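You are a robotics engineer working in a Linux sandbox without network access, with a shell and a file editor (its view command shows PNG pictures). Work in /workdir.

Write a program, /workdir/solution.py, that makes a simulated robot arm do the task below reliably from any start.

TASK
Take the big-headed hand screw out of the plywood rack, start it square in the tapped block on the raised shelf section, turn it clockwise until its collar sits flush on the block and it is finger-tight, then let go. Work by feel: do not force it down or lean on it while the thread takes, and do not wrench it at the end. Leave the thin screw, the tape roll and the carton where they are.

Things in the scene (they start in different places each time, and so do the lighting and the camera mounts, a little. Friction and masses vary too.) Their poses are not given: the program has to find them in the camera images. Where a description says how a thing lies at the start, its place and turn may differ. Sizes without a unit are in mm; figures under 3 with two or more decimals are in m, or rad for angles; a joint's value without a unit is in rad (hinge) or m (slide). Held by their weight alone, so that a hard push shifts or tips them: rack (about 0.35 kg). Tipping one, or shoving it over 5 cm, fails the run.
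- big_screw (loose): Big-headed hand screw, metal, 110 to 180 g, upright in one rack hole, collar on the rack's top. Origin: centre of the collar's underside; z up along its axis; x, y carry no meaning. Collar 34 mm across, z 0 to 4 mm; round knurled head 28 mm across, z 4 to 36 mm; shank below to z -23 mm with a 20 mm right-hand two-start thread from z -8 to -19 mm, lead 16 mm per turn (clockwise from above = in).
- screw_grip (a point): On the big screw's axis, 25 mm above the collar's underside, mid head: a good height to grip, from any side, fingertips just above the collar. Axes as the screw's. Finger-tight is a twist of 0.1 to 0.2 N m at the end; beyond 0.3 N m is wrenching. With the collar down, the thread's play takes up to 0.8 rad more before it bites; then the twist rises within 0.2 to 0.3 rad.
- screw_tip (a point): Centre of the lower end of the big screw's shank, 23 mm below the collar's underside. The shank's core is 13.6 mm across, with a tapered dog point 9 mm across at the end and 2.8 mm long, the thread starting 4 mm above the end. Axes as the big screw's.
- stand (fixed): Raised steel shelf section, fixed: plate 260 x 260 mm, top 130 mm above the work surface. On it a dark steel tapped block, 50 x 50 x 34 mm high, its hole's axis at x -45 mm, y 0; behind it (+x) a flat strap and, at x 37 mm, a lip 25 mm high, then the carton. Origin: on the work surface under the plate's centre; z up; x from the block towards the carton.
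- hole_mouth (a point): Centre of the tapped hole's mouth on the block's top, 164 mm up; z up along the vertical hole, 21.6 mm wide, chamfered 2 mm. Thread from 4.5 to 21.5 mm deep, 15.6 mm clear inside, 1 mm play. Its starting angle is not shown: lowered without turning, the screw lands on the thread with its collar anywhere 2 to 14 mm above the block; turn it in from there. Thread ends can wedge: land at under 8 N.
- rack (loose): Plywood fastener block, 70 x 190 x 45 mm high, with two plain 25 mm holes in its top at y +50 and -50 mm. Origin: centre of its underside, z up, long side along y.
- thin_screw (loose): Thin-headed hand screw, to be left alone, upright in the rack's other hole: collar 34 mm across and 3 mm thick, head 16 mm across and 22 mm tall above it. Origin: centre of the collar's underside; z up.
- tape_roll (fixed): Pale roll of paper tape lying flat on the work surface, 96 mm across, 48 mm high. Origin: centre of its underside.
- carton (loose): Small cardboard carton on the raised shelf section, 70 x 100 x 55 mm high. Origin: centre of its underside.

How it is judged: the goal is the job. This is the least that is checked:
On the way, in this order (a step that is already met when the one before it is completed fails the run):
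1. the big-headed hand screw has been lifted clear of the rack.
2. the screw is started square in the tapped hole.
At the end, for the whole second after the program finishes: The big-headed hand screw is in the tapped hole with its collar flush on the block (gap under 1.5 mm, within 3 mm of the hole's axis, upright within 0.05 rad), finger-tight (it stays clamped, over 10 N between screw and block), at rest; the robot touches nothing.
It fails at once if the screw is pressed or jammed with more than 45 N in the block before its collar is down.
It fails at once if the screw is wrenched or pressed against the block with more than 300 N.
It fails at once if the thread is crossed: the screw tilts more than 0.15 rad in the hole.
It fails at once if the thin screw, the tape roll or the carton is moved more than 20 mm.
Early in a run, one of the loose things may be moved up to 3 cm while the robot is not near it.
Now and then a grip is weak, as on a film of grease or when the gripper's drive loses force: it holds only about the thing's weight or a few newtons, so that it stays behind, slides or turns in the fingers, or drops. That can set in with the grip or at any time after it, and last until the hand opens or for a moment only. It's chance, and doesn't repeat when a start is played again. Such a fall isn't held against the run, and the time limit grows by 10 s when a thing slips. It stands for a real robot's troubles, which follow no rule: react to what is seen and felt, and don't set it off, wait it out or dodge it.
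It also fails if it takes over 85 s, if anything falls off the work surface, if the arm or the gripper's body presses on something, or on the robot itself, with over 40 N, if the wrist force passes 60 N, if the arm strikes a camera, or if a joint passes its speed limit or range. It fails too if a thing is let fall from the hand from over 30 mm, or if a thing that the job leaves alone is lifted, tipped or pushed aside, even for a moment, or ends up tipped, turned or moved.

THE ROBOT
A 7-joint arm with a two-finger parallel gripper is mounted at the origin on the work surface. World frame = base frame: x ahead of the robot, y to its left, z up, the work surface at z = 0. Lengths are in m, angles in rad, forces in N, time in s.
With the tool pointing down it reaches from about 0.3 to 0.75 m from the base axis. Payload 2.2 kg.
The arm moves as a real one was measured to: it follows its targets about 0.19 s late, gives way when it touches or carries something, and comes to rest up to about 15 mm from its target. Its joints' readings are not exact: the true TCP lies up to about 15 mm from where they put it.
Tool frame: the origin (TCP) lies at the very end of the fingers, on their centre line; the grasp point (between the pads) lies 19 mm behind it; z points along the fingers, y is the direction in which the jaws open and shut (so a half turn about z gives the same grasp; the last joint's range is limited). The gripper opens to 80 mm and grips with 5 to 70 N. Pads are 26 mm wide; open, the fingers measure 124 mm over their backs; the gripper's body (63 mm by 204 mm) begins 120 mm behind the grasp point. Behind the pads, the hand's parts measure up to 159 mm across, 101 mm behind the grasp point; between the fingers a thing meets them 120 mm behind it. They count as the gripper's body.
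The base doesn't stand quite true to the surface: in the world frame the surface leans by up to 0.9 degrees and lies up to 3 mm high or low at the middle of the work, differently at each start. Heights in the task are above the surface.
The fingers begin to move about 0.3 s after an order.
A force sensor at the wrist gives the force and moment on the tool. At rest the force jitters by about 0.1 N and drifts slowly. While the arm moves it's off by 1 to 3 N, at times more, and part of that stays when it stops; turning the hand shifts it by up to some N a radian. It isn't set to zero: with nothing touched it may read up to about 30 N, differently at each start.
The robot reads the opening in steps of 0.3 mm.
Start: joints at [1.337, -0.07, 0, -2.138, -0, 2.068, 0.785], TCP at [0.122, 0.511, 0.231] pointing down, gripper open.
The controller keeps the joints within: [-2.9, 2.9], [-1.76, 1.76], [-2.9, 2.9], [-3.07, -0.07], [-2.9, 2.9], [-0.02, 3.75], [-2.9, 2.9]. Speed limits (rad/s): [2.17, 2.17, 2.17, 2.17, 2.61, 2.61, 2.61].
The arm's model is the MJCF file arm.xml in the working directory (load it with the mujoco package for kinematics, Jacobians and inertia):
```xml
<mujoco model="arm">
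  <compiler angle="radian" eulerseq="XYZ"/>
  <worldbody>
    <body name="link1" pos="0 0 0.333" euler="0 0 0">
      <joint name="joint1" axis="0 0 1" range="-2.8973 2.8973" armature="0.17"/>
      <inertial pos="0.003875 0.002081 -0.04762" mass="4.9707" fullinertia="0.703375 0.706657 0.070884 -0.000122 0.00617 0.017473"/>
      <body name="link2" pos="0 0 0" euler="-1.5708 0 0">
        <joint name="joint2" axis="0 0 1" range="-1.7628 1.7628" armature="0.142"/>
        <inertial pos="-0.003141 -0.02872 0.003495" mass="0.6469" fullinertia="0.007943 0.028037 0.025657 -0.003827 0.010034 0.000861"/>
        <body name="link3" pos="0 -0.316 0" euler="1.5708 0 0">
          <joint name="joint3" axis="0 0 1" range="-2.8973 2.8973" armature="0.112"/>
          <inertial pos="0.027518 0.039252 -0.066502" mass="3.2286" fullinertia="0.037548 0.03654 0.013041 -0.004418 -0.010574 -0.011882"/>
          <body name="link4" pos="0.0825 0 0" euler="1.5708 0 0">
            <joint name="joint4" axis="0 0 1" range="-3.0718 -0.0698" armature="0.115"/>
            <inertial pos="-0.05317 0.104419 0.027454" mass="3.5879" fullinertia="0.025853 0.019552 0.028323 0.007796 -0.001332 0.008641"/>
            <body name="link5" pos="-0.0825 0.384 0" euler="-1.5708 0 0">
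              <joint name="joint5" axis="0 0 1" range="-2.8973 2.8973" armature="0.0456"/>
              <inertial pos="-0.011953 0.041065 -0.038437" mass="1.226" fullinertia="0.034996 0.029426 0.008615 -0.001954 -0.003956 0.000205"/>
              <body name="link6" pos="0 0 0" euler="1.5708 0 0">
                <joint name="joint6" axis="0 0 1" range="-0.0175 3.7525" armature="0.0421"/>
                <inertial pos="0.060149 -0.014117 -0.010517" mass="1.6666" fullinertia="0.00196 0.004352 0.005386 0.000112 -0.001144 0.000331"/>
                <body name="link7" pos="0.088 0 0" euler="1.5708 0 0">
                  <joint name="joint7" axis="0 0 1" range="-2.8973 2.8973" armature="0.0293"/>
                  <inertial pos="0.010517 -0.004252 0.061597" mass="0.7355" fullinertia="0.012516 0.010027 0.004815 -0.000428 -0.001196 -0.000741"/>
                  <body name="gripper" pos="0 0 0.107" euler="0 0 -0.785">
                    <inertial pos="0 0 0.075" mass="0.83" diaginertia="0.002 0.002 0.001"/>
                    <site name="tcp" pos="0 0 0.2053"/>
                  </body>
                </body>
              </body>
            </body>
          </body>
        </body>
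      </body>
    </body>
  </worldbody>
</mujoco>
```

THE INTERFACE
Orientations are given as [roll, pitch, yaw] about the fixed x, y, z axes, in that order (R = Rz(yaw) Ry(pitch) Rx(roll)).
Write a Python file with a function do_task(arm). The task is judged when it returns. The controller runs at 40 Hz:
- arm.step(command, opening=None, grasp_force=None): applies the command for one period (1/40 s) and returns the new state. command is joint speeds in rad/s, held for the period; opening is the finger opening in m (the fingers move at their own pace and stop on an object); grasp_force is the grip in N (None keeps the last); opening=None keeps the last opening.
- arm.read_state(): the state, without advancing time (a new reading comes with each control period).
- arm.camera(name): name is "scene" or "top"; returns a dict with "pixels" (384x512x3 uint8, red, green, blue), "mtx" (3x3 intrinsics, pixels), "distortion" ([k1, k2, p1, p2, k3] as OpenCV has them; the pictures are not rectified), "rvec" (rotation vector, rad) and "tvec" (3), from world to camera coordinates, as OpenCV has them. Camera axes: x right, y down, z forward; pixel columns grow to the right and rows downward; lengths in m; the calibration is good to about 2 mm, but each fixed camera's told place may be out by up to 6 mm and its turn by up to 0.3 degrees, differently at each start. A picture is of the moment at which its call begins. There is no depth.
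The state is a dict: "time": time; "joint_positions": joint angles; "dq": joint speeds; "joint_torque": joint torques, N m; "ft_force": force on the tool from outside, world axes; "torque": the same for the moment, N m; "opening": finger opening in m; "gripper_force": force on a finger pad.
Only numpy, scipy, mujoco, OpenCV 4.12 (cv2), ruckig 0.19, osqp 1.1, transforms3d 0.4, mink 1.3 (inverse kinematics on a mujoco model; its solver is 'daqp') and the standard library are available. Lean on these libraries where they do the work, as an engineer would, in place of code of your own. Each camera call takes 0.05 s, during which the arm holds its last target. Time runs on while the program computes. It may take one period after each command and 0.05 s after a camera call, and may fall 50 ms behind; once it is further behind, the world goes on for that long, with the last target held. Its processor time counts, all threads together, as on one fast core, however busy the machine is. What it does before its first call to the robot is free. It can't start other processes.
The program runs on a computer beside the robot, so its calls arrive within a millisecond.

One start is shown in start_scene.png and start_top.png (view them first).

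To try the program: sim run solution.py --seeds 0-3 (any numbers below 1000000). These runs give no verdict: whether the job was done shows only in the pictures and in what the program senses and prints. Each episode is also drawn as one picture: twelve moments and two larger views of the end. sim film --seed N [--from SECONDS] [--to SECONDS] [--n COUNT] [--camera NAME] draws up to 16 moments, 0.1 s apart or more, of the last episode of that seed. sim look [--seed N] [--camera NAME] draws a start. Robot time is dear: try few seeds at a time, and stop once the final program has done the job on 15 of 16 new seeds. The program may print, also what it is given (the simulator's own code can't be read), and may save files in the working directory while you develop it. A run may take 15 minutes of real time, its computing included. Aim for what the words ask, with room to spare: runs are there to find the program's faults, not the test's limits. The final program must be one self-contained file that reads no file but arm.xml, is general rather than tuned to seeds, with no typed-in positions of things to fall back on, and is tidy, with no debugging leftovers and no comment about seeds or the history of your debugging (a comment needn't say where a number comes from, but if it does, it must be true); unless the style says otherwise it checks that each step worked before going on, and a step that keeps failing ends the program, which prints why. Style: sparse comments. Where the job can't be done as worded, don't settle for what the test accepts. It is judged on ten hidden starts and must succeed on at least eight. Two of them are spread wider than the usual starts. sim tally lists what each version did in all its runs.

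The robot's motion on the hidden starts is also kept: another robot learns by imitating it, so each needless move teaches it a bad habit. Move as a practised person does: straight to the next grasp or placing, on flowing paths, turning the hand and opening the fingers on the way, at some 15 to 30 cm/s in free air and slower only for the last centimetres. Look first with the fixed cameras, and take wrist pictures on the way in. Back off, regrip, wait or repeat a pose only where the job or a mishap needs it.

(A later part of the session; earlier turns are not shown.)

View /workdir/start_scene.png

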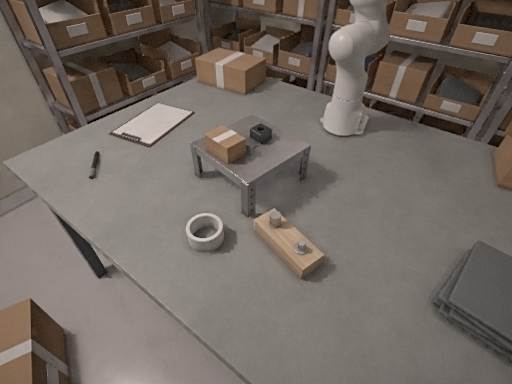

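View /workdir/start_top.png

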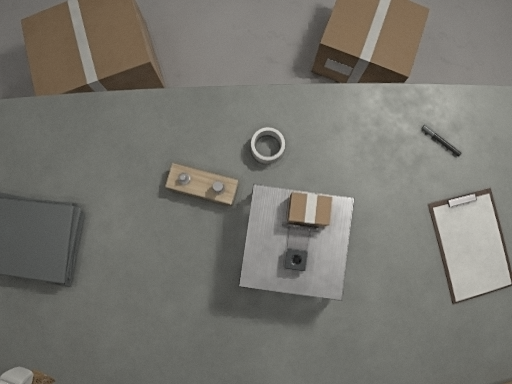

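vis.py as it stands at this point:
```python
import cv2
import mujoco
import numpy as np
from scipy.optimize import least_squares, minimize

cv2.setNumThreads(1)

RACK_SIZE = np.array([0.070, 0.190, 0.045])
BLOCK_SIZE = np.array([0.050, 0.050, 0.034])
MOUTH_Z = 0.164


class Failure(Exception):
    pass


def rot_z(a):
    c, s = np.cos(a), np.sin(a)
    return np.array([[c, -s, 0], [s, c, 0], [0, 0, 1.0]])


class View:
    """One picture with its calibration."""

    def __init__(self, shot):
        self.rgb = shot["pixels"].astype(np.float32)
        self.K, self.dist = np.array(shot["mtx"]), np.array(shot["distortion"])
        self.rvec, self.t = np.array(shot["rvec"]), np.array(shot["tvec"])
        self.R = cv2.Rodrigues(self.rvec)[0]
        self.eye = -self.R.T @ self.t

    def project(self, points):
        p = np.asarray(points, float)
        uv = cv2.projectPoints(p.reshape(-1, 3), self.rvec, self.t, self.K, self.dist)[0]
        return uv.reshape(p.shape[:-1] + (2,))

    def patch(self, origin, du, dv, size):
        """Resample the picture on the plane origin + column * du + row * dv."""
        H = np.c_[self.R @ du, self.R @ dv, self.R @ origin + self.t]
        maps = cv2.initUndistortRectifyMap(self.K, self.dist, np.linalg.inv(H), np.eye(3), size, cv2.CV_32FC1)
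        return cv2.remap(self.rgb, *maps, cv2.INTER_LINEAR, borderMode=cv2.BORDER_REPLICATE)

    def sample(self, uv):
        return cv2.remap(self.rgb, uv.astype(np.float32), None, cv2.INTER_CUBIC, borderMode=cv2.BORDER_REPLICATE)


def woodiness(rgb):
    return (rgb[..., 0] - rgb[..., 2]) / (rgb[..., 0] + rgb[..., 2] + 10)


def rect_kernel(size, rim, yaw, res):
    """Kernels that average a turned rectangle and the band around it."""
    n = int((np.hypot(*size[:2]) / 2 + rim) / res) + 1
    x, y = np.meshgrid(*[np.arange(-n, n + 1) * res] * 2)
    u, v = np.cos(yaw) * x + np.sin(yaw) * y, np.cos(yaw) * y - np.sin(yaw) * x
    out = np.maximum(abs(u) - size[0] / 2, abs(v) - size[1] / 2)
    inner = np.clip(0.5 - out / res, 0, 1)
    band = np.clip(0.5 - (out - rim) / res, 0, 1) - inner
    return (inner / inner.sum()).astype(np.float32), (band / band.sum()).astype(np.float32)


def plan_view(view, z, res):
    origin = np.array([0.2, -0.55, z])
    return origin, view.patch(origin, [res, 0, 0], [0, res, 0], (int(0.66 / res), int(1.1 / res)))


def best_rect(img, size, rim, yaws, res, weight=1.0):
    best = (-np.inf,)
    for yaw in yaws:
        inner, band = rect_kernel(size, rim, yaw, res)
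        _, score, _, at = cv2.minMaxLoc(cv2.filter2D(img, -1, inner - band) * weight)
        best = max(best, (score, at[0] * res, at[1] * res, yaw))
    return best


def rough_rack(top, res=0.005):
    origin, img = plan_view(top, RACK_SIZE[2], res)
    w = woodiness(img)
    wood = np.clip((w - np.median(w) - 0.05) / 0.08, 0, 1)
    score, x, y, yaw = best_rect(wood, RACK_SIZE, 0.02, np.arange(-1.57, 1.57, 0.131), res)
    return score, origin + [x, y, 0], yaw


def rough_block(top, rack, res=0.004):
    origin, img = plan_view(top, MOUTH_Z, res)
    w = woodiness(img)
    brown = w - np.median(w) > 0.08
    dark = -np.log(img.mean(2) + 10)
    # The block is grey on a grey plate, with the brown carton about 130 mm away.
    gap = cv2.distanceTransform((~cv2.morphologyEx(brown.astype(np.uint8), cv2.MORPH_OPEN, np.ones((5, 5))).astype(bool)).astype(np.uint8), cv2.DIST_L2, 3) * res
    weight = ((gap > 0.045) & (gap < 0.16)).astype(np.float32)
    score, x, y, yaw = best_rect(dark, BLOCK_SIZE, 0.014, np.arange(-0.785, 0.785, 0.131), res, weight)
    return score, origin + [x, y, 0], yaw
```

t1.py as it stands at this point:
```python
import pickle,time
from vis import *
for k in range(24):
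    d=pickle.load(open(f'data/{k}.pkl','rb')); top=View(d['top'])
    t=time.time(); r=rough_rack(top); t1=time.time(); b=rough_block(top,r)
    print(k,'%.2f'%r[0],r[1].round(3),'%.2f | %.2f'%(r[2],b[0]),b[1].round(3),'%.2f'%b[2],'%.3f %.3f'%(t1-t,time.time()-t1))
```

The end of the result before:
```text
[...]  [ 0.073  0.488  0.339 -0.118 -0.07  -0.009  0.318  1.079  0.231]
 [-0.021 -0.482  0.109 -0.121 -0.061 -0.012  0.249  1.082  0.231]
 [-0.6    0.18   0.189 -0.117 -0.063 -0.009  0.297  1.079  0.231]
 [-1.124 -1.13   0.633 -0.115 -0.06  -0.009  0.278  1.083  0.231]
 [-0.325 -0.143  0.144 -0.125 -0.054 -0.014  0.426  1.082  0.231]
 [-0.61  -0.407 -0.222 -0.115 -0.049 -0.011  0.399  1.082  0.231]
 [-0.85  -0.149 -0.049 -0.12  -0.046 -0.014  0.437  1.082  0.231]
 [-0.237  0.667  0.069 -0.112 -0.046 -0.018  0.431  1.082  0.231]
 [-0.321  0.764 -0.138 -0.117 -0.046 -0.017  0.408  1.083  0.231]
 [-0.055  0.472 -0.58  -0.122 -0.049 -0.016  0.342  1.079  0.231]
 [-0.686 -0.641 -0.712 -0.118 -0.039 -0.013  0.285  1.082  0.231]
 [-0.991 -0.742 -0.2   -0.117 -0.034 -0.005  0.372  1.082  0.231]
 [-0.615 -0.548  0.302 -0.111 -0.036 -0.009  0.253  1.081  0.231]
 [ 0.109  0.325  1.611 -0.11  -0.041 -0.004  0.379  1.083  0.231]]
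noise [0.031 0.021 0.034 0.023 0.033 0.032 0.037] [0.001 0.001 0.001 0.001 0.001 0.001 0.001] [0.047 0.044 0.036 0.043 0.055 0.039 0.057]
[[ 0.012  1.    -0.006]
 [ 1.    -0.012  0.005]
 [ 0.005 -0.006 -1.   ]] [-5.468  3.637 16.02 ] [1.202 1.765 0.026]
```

```bash
cd /workdir; cat > t4.py <<'E'
import pickle,numpy as np
np.set_printoptions(precision=3,suppress=True,linewidth=200)
q,dq,tau,qt,t,F,T,g,Js,Ms=pickle.load(open('id.pkl','rb'))
for lag in (0,.5,1,1.5,2):
    qtl=np.array([np.interp(np.arange(len(t))-lag,np.arange(len(t)),qt[:,j]) for j in range(7)]).T
    e=qtl-q; rows=[];y=[]
    for i in range(5,len(t)):
        J=Js[i]
        if 36.5<t[i]<37.3: continue
        rows.append(np.c_[np.diag(e[i]),J[:3].T@J[:3]@e[i],J[3:].T@J[3:]@e[i],-np.diag(dq[i]),-J[:3].T@J[:3]@dq[i],-J[3:].T@J[3:]@dq[i],np.eye(7)]);y.append(tau[i]-g[i])
    A=np.vstack(rows);y=np.hstack(y);x=np.linalg.lstsq(A,y,rcond=None)[0]
    print(lag,x[:9],x[9:18],x[18:],(A@x-y).reshape(-1,7).std(0))
acc=np.gradient(dq,t,axis=0); r=tau-g-np.einsum('nij,nj->ni',Ms,acc)
for j in range(7):
    for s in (1,-1):
        m=(s*dq[:,j]>.008)&(t<42)
        if m.sum()>3: print(j,s,m.sum(),np.polyfit(dq[m,j],r[m,j],1),r[m,j].std().round(2))
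E
python t4.py
```

```text
0 [ 31.709  48.395  65.542  20.799  32.013  22.681   5.524 264.479   4.999] [ 6.674 11.043 40.03   6.336 -6.533  3.654  0.952 42.132  0.955] [ 0.004 -0.259 -0.028 -0.335  0.015 -0.042 -0.118] [0.258 0.319 0.246 0.5   0.148 0.214 0.176]
0.5 [ 34.557  48.328  64.99   21.87   18.607  23.041   6.955 281.523   5.744] [ 6.688 10.595 36.347  6.532 -6.113  3.507  1.164 41.93   1.051] [ 0.031 -0.243 -0.028 -0.346  0.014 -0.059 -0.103] [0.234 0.274 0.233 0.464 0.143 0.219 0.161]
1 [ 37.323  48.109  64.511  22.953   3.814  23.317   8.662 298.589   6.644] [ 6.614 10.115 31.936  6.711 -5.655  3.334  1.39  41.332  1.157] [ 0.056 -0.227 -0.03  -0.359  0.012 -0.076 -0.085] [0.208 0.229 0.22  0.429 0.137 0.226 0.141]
1.5 [ 39.393  47.848  64.201  23.973 -10.081  23.491  10.344 313.342   7.578] [ 6.376  9.605 27.651  6.822 -5.223  3.118  1.57  39.943  1.246] [ 0.074 -0.211 -0.034 -0.371  0.011 -0.092 -0.067] [0.188 0.19  0.21  0.399 0.131 0.232 0.118]
2 [ 41.143  47.522  63.947  24.923 -24.223  23.6    11.95  327.144   8.539] [ 6.042  9.085 22.724  6.891 -4.759  2.881  1.695 38.087  1.316] [ 0.088 -0.197 -0.038 -0.383  0.009 -0.107 -0.05 ] [0.171 0.158 0.202 0.373 0.126 0.239 0.091]
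0 1 40 [2.999 0.526] 0.06
0 -1 306 [-1.143 -0.837] 0.48
1 1 269 [-0.674 -0.008] 0.17
1 -1 226 [ 0.774 -2.091] 0.23
2 1 13 [13.543  0.403] 0.05
2 -1 27 [14.826  0.999] 0.09
3 1 120 [-0.188  1.317] 0.17
3 -1 423 [-0.276 -0.628] 0.14
5 1 303 [-0.111  0.577] 0.08
5 -1 119 [ 0.139 -0.739] 0.06
6 1 281 [-0.046  0.4  ] 0.06
6 -1 467 [-0.024 -0.399] 0.06
```

```bash
cd /workdir; sed -i 's/for lag in (0,.5,1,1.5,2)/for lag in (2.5,3,3.5,4,4.5,5)/' t4.py; python t4.py | head -6; cat >> t4.py <<'E'
m=np.where((t>23.3)&(t<35.8)|(t>38.6))[0]
e=np.roll(qt,4,0)-q
rows=[np.c_[np.diag(e[i]),Js[i][:3].T@Js[i][:3]@e[i],Js[i][3:].T@Js[i][3:]@e[i],-np.diag(dq[i]),np.eye(7)] for i in m]
A=np.vstack(rows);y=(tau-g)[m].ravel();x=np.linalg.lstsq(A,y,rcond=None)[0];print(x[:9],x[9:16],x[16:],(A@x-y).reshape(-1,7).std(0))
E
python t4.py | tail -1
```

```text
2.5 [ 42.184  47.268  63.759  25.673 -35.771  23.666  13.027 337.999   9.3  ] [ 5.587  8.553 18.215  6.865 -4.394  2.615  1.701 35.512  1.329] [ 0.096 -0.186 -0.042 -0.392  0.007 -0.119 -0.038] [0.164 0.141 0.198 0.353 0.121 0.246 0.068]
3 [ 42.857  47.062  63.535  26.201 -45.804  23.725  13.479 347.259   9.844] [ 5.064  8.026 13.242  6.772 -3.979  2.337  1.594 32.53   1.293] [ 0.101 -0.178 -0.045 -0.399  0.004 -0.127 -0.032] [0.165 0.142 0.198 0.34  0.117 0.252 0.059]
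3.5 [ 43.032  46.98   63.296  26.445 -52.334  23.789  13.23  353.647  10.054] [ 4.487  7.49   9.034  6.58  -3.482  2.04   1.389 29.027  1.199] [ 0.103 -0.174 -0.046 -0.403  0.002 -0.131 -0.034] [0.174 0.16  0.202 0.333 0.115 0.257 0.07 ]
4 [ 42.909  46.97   63.019  26.432 -56.921  23.861  12.39  358.309  10.017] [ 3.883  6.956  4.607  6.329 -2.926  1.735  1.124 25.247  1.072] [ 0.103 -0.174 -0.046 -0.405 -0.002 -0.132 -0.041] [0.19  0.189 0.209 0.333 0.114 0.262 0.092]
4.5 [ 42.58   47.005  62.774  26.247 -59.268  23.913  11.393 360.835   9.842] [ 3.278  6.404  1.23   6.018 -2.351  1.416  0.865 21.167  0.931] [ 0.101 -0.176 -0.045 -0.406 -0.005 -0.131 -0.049] [0.205 0.222 0.216 0.338 0.113 0.266 0.111]
5 [ 42.066  47.063  62.539  25.879 -60.399  23.952  10.188 361.95    9.547] [ 2.673  5.847 -2.196  5.674 -1.757  1.09   0.613 16.951  0.783] [ 0.097 -0.18  -0.044 -0.405 -0.008 -0.128 -0.06 ] [0.223 0.258 0.226 0.349 0.114 0.27  0.13 ]
[  42.22    43.659   62.404   30.14  -470.486   23.283   13.168  359.762    7.776] [ 7.797  3.21  -3.87  16.866  0.581  2.363  0.933] [ 0.07  -0.202 -0.036 -0.499 -0.377 -0.183 -0.051] [0.074 0.112 0.1   0.221 0.13  0.178 0.054]
```

```bash
cd /workdir; cat > vis.py <<'E'
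import itertools

import cv2
import mujoco
import numpy as np

cv2.setNumThreads(1)

RACK_SIZE = np.array([0.070, 0.190, 0.045])
BLOCK_SIZE = np.array([0.050, 0.050, 0.034])
MOUTH_Z = 0.164
UP = np.array([0.0, 0.0, 1.0])


class Failure(Exception):
    pass


def rot_z(a):
    c, s = np.cos(a), np.sin(a)
    return np.array([[c, -s, 0], [s, c, 0], [0, 0, 1.0]])


def box(size):
    """Corners of a box that hangs below the centre of its top."""
    return np.array(list(itertools.product((-0.5, 0.5), (-0.5, 0.5), (-1, 0)))) * size


def cylinder(diameter, *heights):
    a = np.arange(20) * np.pi / 10
    return np.vstack([np.c_[np.cos(a) * diameter / 2, np.sin(a) * diameter / 2, np.full(20, z)] for z in heights])


BIG_SCREW = [cylinder(0.034, 0, 0.004), cylinder(0.028, 0.004, 0.036)]
THIN_SCREW = [cylinder(0.034, 0, 0.003), cylinder(0.016, 0.003, 0.025)]


def brownness(rgb):
    return (rgb[..., 0] - rgb[..., 2]) / (rgb[..., 0] + rgb[..., 2] + 10)


def darkness(rgb):
    return -np.log(rgb.sum(-1) + 30)


class View:
    """One picture with its calibration."""

    def __init__(self, shot):
        self.rgb = shot["pixels"].astype(np.float32)
        self.brown, self.dark = brownness(self.rgb), darkness(self.rgb)
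        self.K, self.dist = np.array(shot["mtx"]), np.array(shot["distortion"])
        self.rvec, self.t = np.array(shot["rvec"]), np.array(shot["tvec"])
        self.R = cv2.Rodrigues(self.rvec)[0]
        self.eye = -self.R.T @ self.t

    def project(self, points):
        p = np.asarray(points, float)
        uv = cv2.projectPoints(p.reshape(-1, 3), self.rvec, self.t, self.K, self.dist)[0]
        return uv.reshape(p.shape[:-1] + (2,))

    def jacobian(self, point):
        return cv2.projectPoints(point[None], self.rvec, self.t, self.K, self.dist)[1][:, 3:6] @ self.R

    def slide(self, point, shift):
        """Move a point at constant height so that its image moves by shift."""
        return point + np.r_[np.linalg.solve(self.jacobian(point)[:, :2], shift), 0]

    def plan(self, field, z, res):
        """Resample a field on the level plane at height z; columns run along x, rows along y."""
        origin = np.array([0.2, -0.55, z])
        H = np.c_[self.R[:, :2] * res, self.R @ origin + self.t]
        size = int(0.66 / res), int(1.1 / res)
        maps = cv2.initUndistortRectifyMap(self.K, self.dist, np.linalg.inv(H), np.eye(3), size, cv2.CV_32FC1)
        return origin, cv2.remap(field, *maps, cv2.INTER_LINEAR, borderMode=cv2.BORDER_REPLICATE)

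    def hull(self, points):
        return cv2.convexHull(self.project(points).astype(np.float32))[:, 0]

    def outline(self, parts, hidden=(), spacing=1.5):
        """Points and outward normals on the joint silhouette of convex parts."""
        hulls = [self.hull(p) for p in parts]
        covers = [self.hull(p) for p in hidden]
        points, normals = [], []
        for hull in hulls:
            edge = np.roll(hull, -1, 0) - hull
            length = np.linalg.norm(edge, axis=1)
            ends = np.cumsum(length)
            s = np.arange(spacing / 2, ends[-1], spacing)
            i = np.searchsorted(ends, s)
            along = edge[i] / length[i, None]
            p = hull[i] + along * (s - ends[i] + length[i])[:, None]
            keep = np.all((p > 1) & (p < np.array(self.dark.shape[::-1]) - 2), axis=1)
            for other in covers + [h for h in hulls if h is not hull]:
                keep &= np.array([cv2.pointPolygonTest(other, tuple(x), True) < -0.5 for x in p], bool)
            points.append(p[keep])
            normals.append(np.c_[along[:, 1], -along[:, 0]][keep])
        return np.vstack(points), np.vstack(normals)


def edge_scores(field, outline, shifts, cap):
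    """Mean drop of a field across an outline, for each shift of the outline."""
    points, normals = outline
    at = shifts[:, None] + points
    inner, outer = (cv2.remap(field, (at + side * normals).astype(np.float32), None, cv2.INTER_LINEAR,
                              borderMode=cv2.BORDER_REPLICATE) for side in (-1.0, 1.0))
    return np.tanh((inner - outer) / cap).mean(1)


def match(field, outline, reach, cap):
    """Score and pixel shift of the place where an outline fits best."""
    if len(outline[0]) < 12:
        return 0.0, np.zeros(2)
    shift = np.zeros(2)
    for step, n in ((1.0, reach), (0.3, 3), (0.1, 2)):
        shifts = shift + step * np.mgrid[-n:n + 1, -n:n + 1].reshape(2, -1).T
        scores = edge_scores(field, outline, shifts, cap)
        shift = shifts[scores.argmax()]
    return float(scores.max()), shift


def fit_box(view, field, cap, size, top, yaw, reach, turns, hidden=()):
    """Score, top centre and yaw of the upright box that fits best near a guess."""
    def attempt(a):
        outline = view.outline([box(size) @ rot_z(a).T + top], hidden)
        return *match(field, outline, reach, cap), a
    score, shift, yaw = max(map(attempt, yaw + np.asarray(turns)), key=lambda fit: fit[0])
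    return score, view.slide(top, shift), yaw


def rect_filter(img, size, rim, yaw, res):
    """Mean inside a turned rectangle, less the mean of the band around it, at every place."""
    n = int((np.hypot(*size[:2]) / 2 + rim) / res) + 1
    x, y = np.meshgrid(*[np.arange(-n, n + 1) * res] * 2)
    u, v = np.cos(yaw) * x + np.sin(yaw) * y, np.cos(yaw) * y - np.sin(yaw) * x
    out = np.maximum(abs(u) - size[0] / 2, abs(v) - size[1] / 2)
    inner = np.clip(0.5 - out / res, 0, 1)
    band = np.clip(0.5 - (out - rim) / res, 0, 1) - inner
    return cv2.filter2D(img, -1, (inner / inner.sum() - band / band.sum()).astype(np.float32))


def best_place(origin, res, maps):
    best = (-np.inf,)
    for yaw, scores in maps:
        _, score, _, at = cv2.minMaxLoc(scores)
        best = max(best, (score, *at, yaw))
    return best[0], origin + [best[1] * res, best[2] * res, 0], best[3]


def brown_plan(top, z, res):
    origin, img = top.plan(top.brown, z, res)
    return origin, np.clip((img - np.median(img) - 0.05) / 0.08, 0, 1)


def find_rack(top, res=0.005):
    origin, wood = brown_plan(top, RACK_SIZE[2], res)
    yaws = np.arange(-12, 12) * np.pi / 24
    _, centre, yaw = best_place(origin, res, ((a, rect_filter(wood, RACK_SIZE, 0.02, a, res)) for a in yaws))
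    _, centre, yaw = fit_box(top, top.brown, 0.15, RACK_SIZE, centre, yaw, 4, np.arange(-3, 4) * 0.04)
    return fit_box(top, top.brown, 0.15, RACK_SIZE, centre, yaw, 1, np.arange(-3, 4) * 0.01)


def find_block(top, rack, rack_yaw, res=0.004):
    """The block is the dark square on bare metal that has the carton behind it."""
    origin, dark = top.plan(top.dark, MOUTH_Z, res)
    brown = top.brown.copy()
    cv2.fillConvexPoly(brown, top.hull(box(RACK_SIZE + 0.01) @ rot_z(rack_yaw).T + rack).astype(np.int32), float(np.median(brown)))
    brown = top.plan(brown, MOUTH_Z, res)[1]
    brown = (brown > np.median(brown) + 0.08).astype(np.float32)
    bare = cv2.blur(brown, (15, 15)) < 0.05
    nearby = cv2.blur(brown, (31, 31))

    def scores(yaw):
        offset = rot_z(yaw)[:2, 0] * 0.13 / res
        carton = cv2.warpAffine(nearby, np.c_[np.eye(2), -offset], nearby.shape[::-1])
        return rect_filter(dark, BLOCK_SIZE, 0.014, yaw, res) * bare * np.minimum(carton / 0.25, 1)

    _, centre, yaw = best_place(origin, res, ((a, scores(a)) for a in np.arange(-10, 11) * 0.15))
    return fit_box(top, top.dark, 0.5, BLOCK_SIZE, centre, yaw, 3, np.arange(-5, 6) * 0.04)
E
cat > t1.py <<'E'
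import pickle,time
from vis import *
np.set_printoptions(precision=1,suppress=True,linewidth=200)
tiles=[]
def tile(v,c,outs,w=40,f=5):
    uv=v.project(c).round(); im=cv2.resize(cv2.getRectSubPix(v.rgb,(w+1,w+1),tuple(uv))[...,::-1].clip(0,255).astype('u1'),None,fx=f,fy=f,interpolation=cv2.INTER_CUBIC)
    for o in outs:
        for p in o: cv2.circle(im,tuple(((p-uv+w/2+.5)*f).astype(int)),1,(0,0,255),-1)
    return im
for k in range(24):
    d=pickle.load(open(f'data/{k}.pkl','rb')); top=View(d['top']); sc=View(d['scene'])
    t=time.time(); s,r,ry=find_rack(top); t1=time.time(); sb,b,by=find_block(top,r,ry); t2=time.time()
    s2,r2,ry2=fit_box(sc,sc.brown,.15,RACK_SIZE,r,ry,7,[0]); sb2,b2,by2=fit_box(sc,sc.dark,.5,BLOCK_SIZE,b,by,7,[0])
    out=[]
    for v,c in((top,r),(sc,r2)):
        sco={}
        for sg in (1,-1):
            h=c+sg*.05*rot_z(ry)[:,1]
            for nm,m in(('b',BIG_SCREW),('t',THIN_SCREW)):
                sco[sg,nm]=match(-v.brown,v.outline([p+h for p in m],spacing=1),1,.15)
        out.append(sco)
    mg=[s_[1,'b'][0]+s_[-1,'t'][0]-s_[-1,'b'][0]-s_[1,'t'][0] for s_ in out]; sg=1 if sum(mg)>0 else -1
    print(k,'%.2f %.2f %.2f %.2f'%(s,s2,sb,sb2),(r2-r)*1e3,(b2-b)*1e3,'%.2f %.2f'%tuple(mg),out[0][sg,'b'][1],out[1][sg,'b'][1],'yaw %.2f'%by,'%.3f %.3f'%(t1-t,t2-t1))
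    h=r+sg*.05*rot_z(ry)[:,1];h2=h+r2-r
    tiles.append(np.hstack([tile(top,h,[top.outline([p+h for p in BIG_SCREW])[0],top.outline([box(RACK_SIZE)@rot_z(ry).T+r])[0]]),tile(sc,h2,[sc.outline([p+h2 for p in BIG_SCREW])[0],sc.outline([box(RACK_SIZE)@rot_z(ry).T+r2])[0]]),
      tile(top,b,[top.outline([box(BLOCK_SIZE)@rot_z(by).T+b])[0]]),tile(sc,b2,[sc.outline([box(BLOCK_SIZE)@rot_z(by).T+b2])[0]])]))
for j in (0,1): cv2.imwrite(f'm{j}.png',np.vstack([np.hstack(tiles[i:i+2]) for i in range(12*j,12*j+12,2)]))
E
python t1.py
```

View /workdir/m1.png

```text
0 0.30 0.28 0.64 0.63 [-16.8   0.8   0. ] [-18.4  -4.2   0. ] -0.06 -0.10 [-1.7  1.3] [ 1.2 -1.5] yaw -0.34 0.070 0.059
1 0.34 0.28 0.74 0.59 [4.6 0.3 0. ] [ 7.4 -6.   0. ] -0.08 0.05 [-2.1  2.1] [ 0.3 -2.1] yaw 0.34 0.054 0.060
2 0.29 0.26 0.80 0.59 [-9.8 12.7  0. ] [-7.6  3.   0. ] 0.00 0.12 [-0.9 -0.7] [0.7 1.5] yaw -0.30 0.047 0.065
3 0.39 0.32 0.72 0.86 [1.  2.1 0. ] [ 2.4 -0.6  0. ] -0.05 -0.23 [-2.1  0.9] [-0.5  0.9] yaw -0.15 0.045 0.051
4 0.32 0.35 0.68 0.75 [4.5 0.4 0. ] [10.8  9.9  0. ] -0.06 -0.15 [ 0.4 -2.1] [ 2.1 -0.6] yaw 0.04 0.042 0.051
5 0.35 0.32 0.64 0.83 [-2.5 -4.9  0. ] [-8.1  0.1  0. ] 0.11 0.16 [1.  1.8] [-1.6 -1.9] yaw -0.30 0.045 0.051
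6 0.29 0.42 0.61 0.84 [-0.9  0.4  0. ] [-1.4 -1.3  0. ] 0.06 0.03 [0.6 1.3] [ 1.4 -1.7] yaw -0.08 0.043 0.052
7 0.37 0.29 0.64 0.68 [2.7 6.4 0. ] [-2.8  5.6  0. ] -0.03 -0.15 [-1.1 -1.9] [-1.5 -0.2] yaw -0.19 0.052 0.051
8 0.35 0.33 0.66 0.82 [1.4 1.8 0. ] [8.7 4.4 0. ] -0.06 -0.25 [0.9 1.3] [ 0.2 -0.3] yaw 0.19 0.043 0.060
9 0.31 0.31 0.78 0.60 [-7.7  2.   0. ] [-10.    1.3   0. ] 0.02 0.05 [-2.1  0.1] [ 0.1 -2.1] yaw 0.19 0.042 0.052
10 0.34 0.36 0.77 0.80 [ 4.9 -4.7  0. ] [ 1.1 -0.6  0. ] -0.09 -0.14 [ 1.5 -0.9] [-2.  -2.1] yaw -0.23 0.039 0.060
11 0.29 0.26 0.44 0.62 [-3.8  1.8  0. ] [-4.6  5.3  0. ] 0.07 0.05 [-1.   1.4] [-0.9 -1.3] yaw -0.26 0.041 0.047
12 0.36 0.16 0.54 0.84 [ 1.  -2.8  0. ] [8.6 0.8 0. ] -0.02 0.35 [1.7 2.1] [ 0.1 -0.6] yaw -0.34 0.042 0.051
13 0.29 0.32 0.68 0.75 [-14.2  -3.4   0. ] [-8.5 -0.9  0. ] -0.20 -0.16 [-0.1  1.5] [ 1.5 -0.2] yaw -0.15 0.039 0.046
14 0.28 0.32 0.63 0.66 [9.  6.4 0. ] [ 1.3 -2.3  0. ] 0.14 0.09 [ 0.  -1.7] [ 1.4 -2.1] yaw -0.30 0.038 0.047
15 0.26 0.24 0.51 0.44 [ 0.6 -4.   0. ] [7.9 3.5 0. ] -0.13 -0.14 [2.1 0. ] [-2.1  1.6] yaw 0.40 0.040 0.049
16 0.29 0.37 0.84 0.88 [6.8 4.  0. ] [ 7.5 12.8  0. ] 0.00 0.06 [2.1 1.5] [-2.1 -1.8] yaw -0.11 0.040 0.048
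17 0.26 0.32 0.67 0.75 [11.2  0.3  0. ] [ 6.9 -7.2  0. ] -0.03 -0.05 [-1.   0.5] [ 1.3 -0.9] yaw -0.10 0.042 0.050
18 0.30 0.23 0.64 0.62 [-3.7  3.6  0. ] [2.9 5.8 0. ] -0.03 0.27 [-2.1  1.6] [-0.2 -0.8] yaw -0.30 0.041 0.051
19 0.31 0.35 0.88 0.85 [-9.3 -7.6  0. ] [-4.2 -1.6  0. ] 0.02 0.19 [2.  0.2] [-1.9 -2. ] yaw -0.30 0.041 0.049
20 0.35 0.29 0.54 0.83 [3.  0.5 0. ] [-2.7  1.8  0. ] -0.02 -0.09 [1.7 2. ] [-0.1 -2.1] yaw 0.00 0.041 0.048
21 0.33 0.26 0.45 0.64 [-13.4 -14.5   0. ] [-11.1  -8.    0. ] -0.06 -0.13 [2.1 1.3] [0.9 2. ] yaw -0.20 0.044 0.049
22 0.35 0.23 0.65 0.54 [ 7.3 11.8  0. ] [-1.7  7.7  0. ] -0.02 0.11 [-1.4 -2.1] [ 1.7 -0.5] yaw 0.11 0.041 0.049
23 0.33 0.27 0.72 0.65 [4.2 5.2 0. ] [-5.7  6.4  0. ] 0.03 0.07 [ 2.1 -1.8] [-1.8 -1.2] yaw -0.26 0.043 0.050
```

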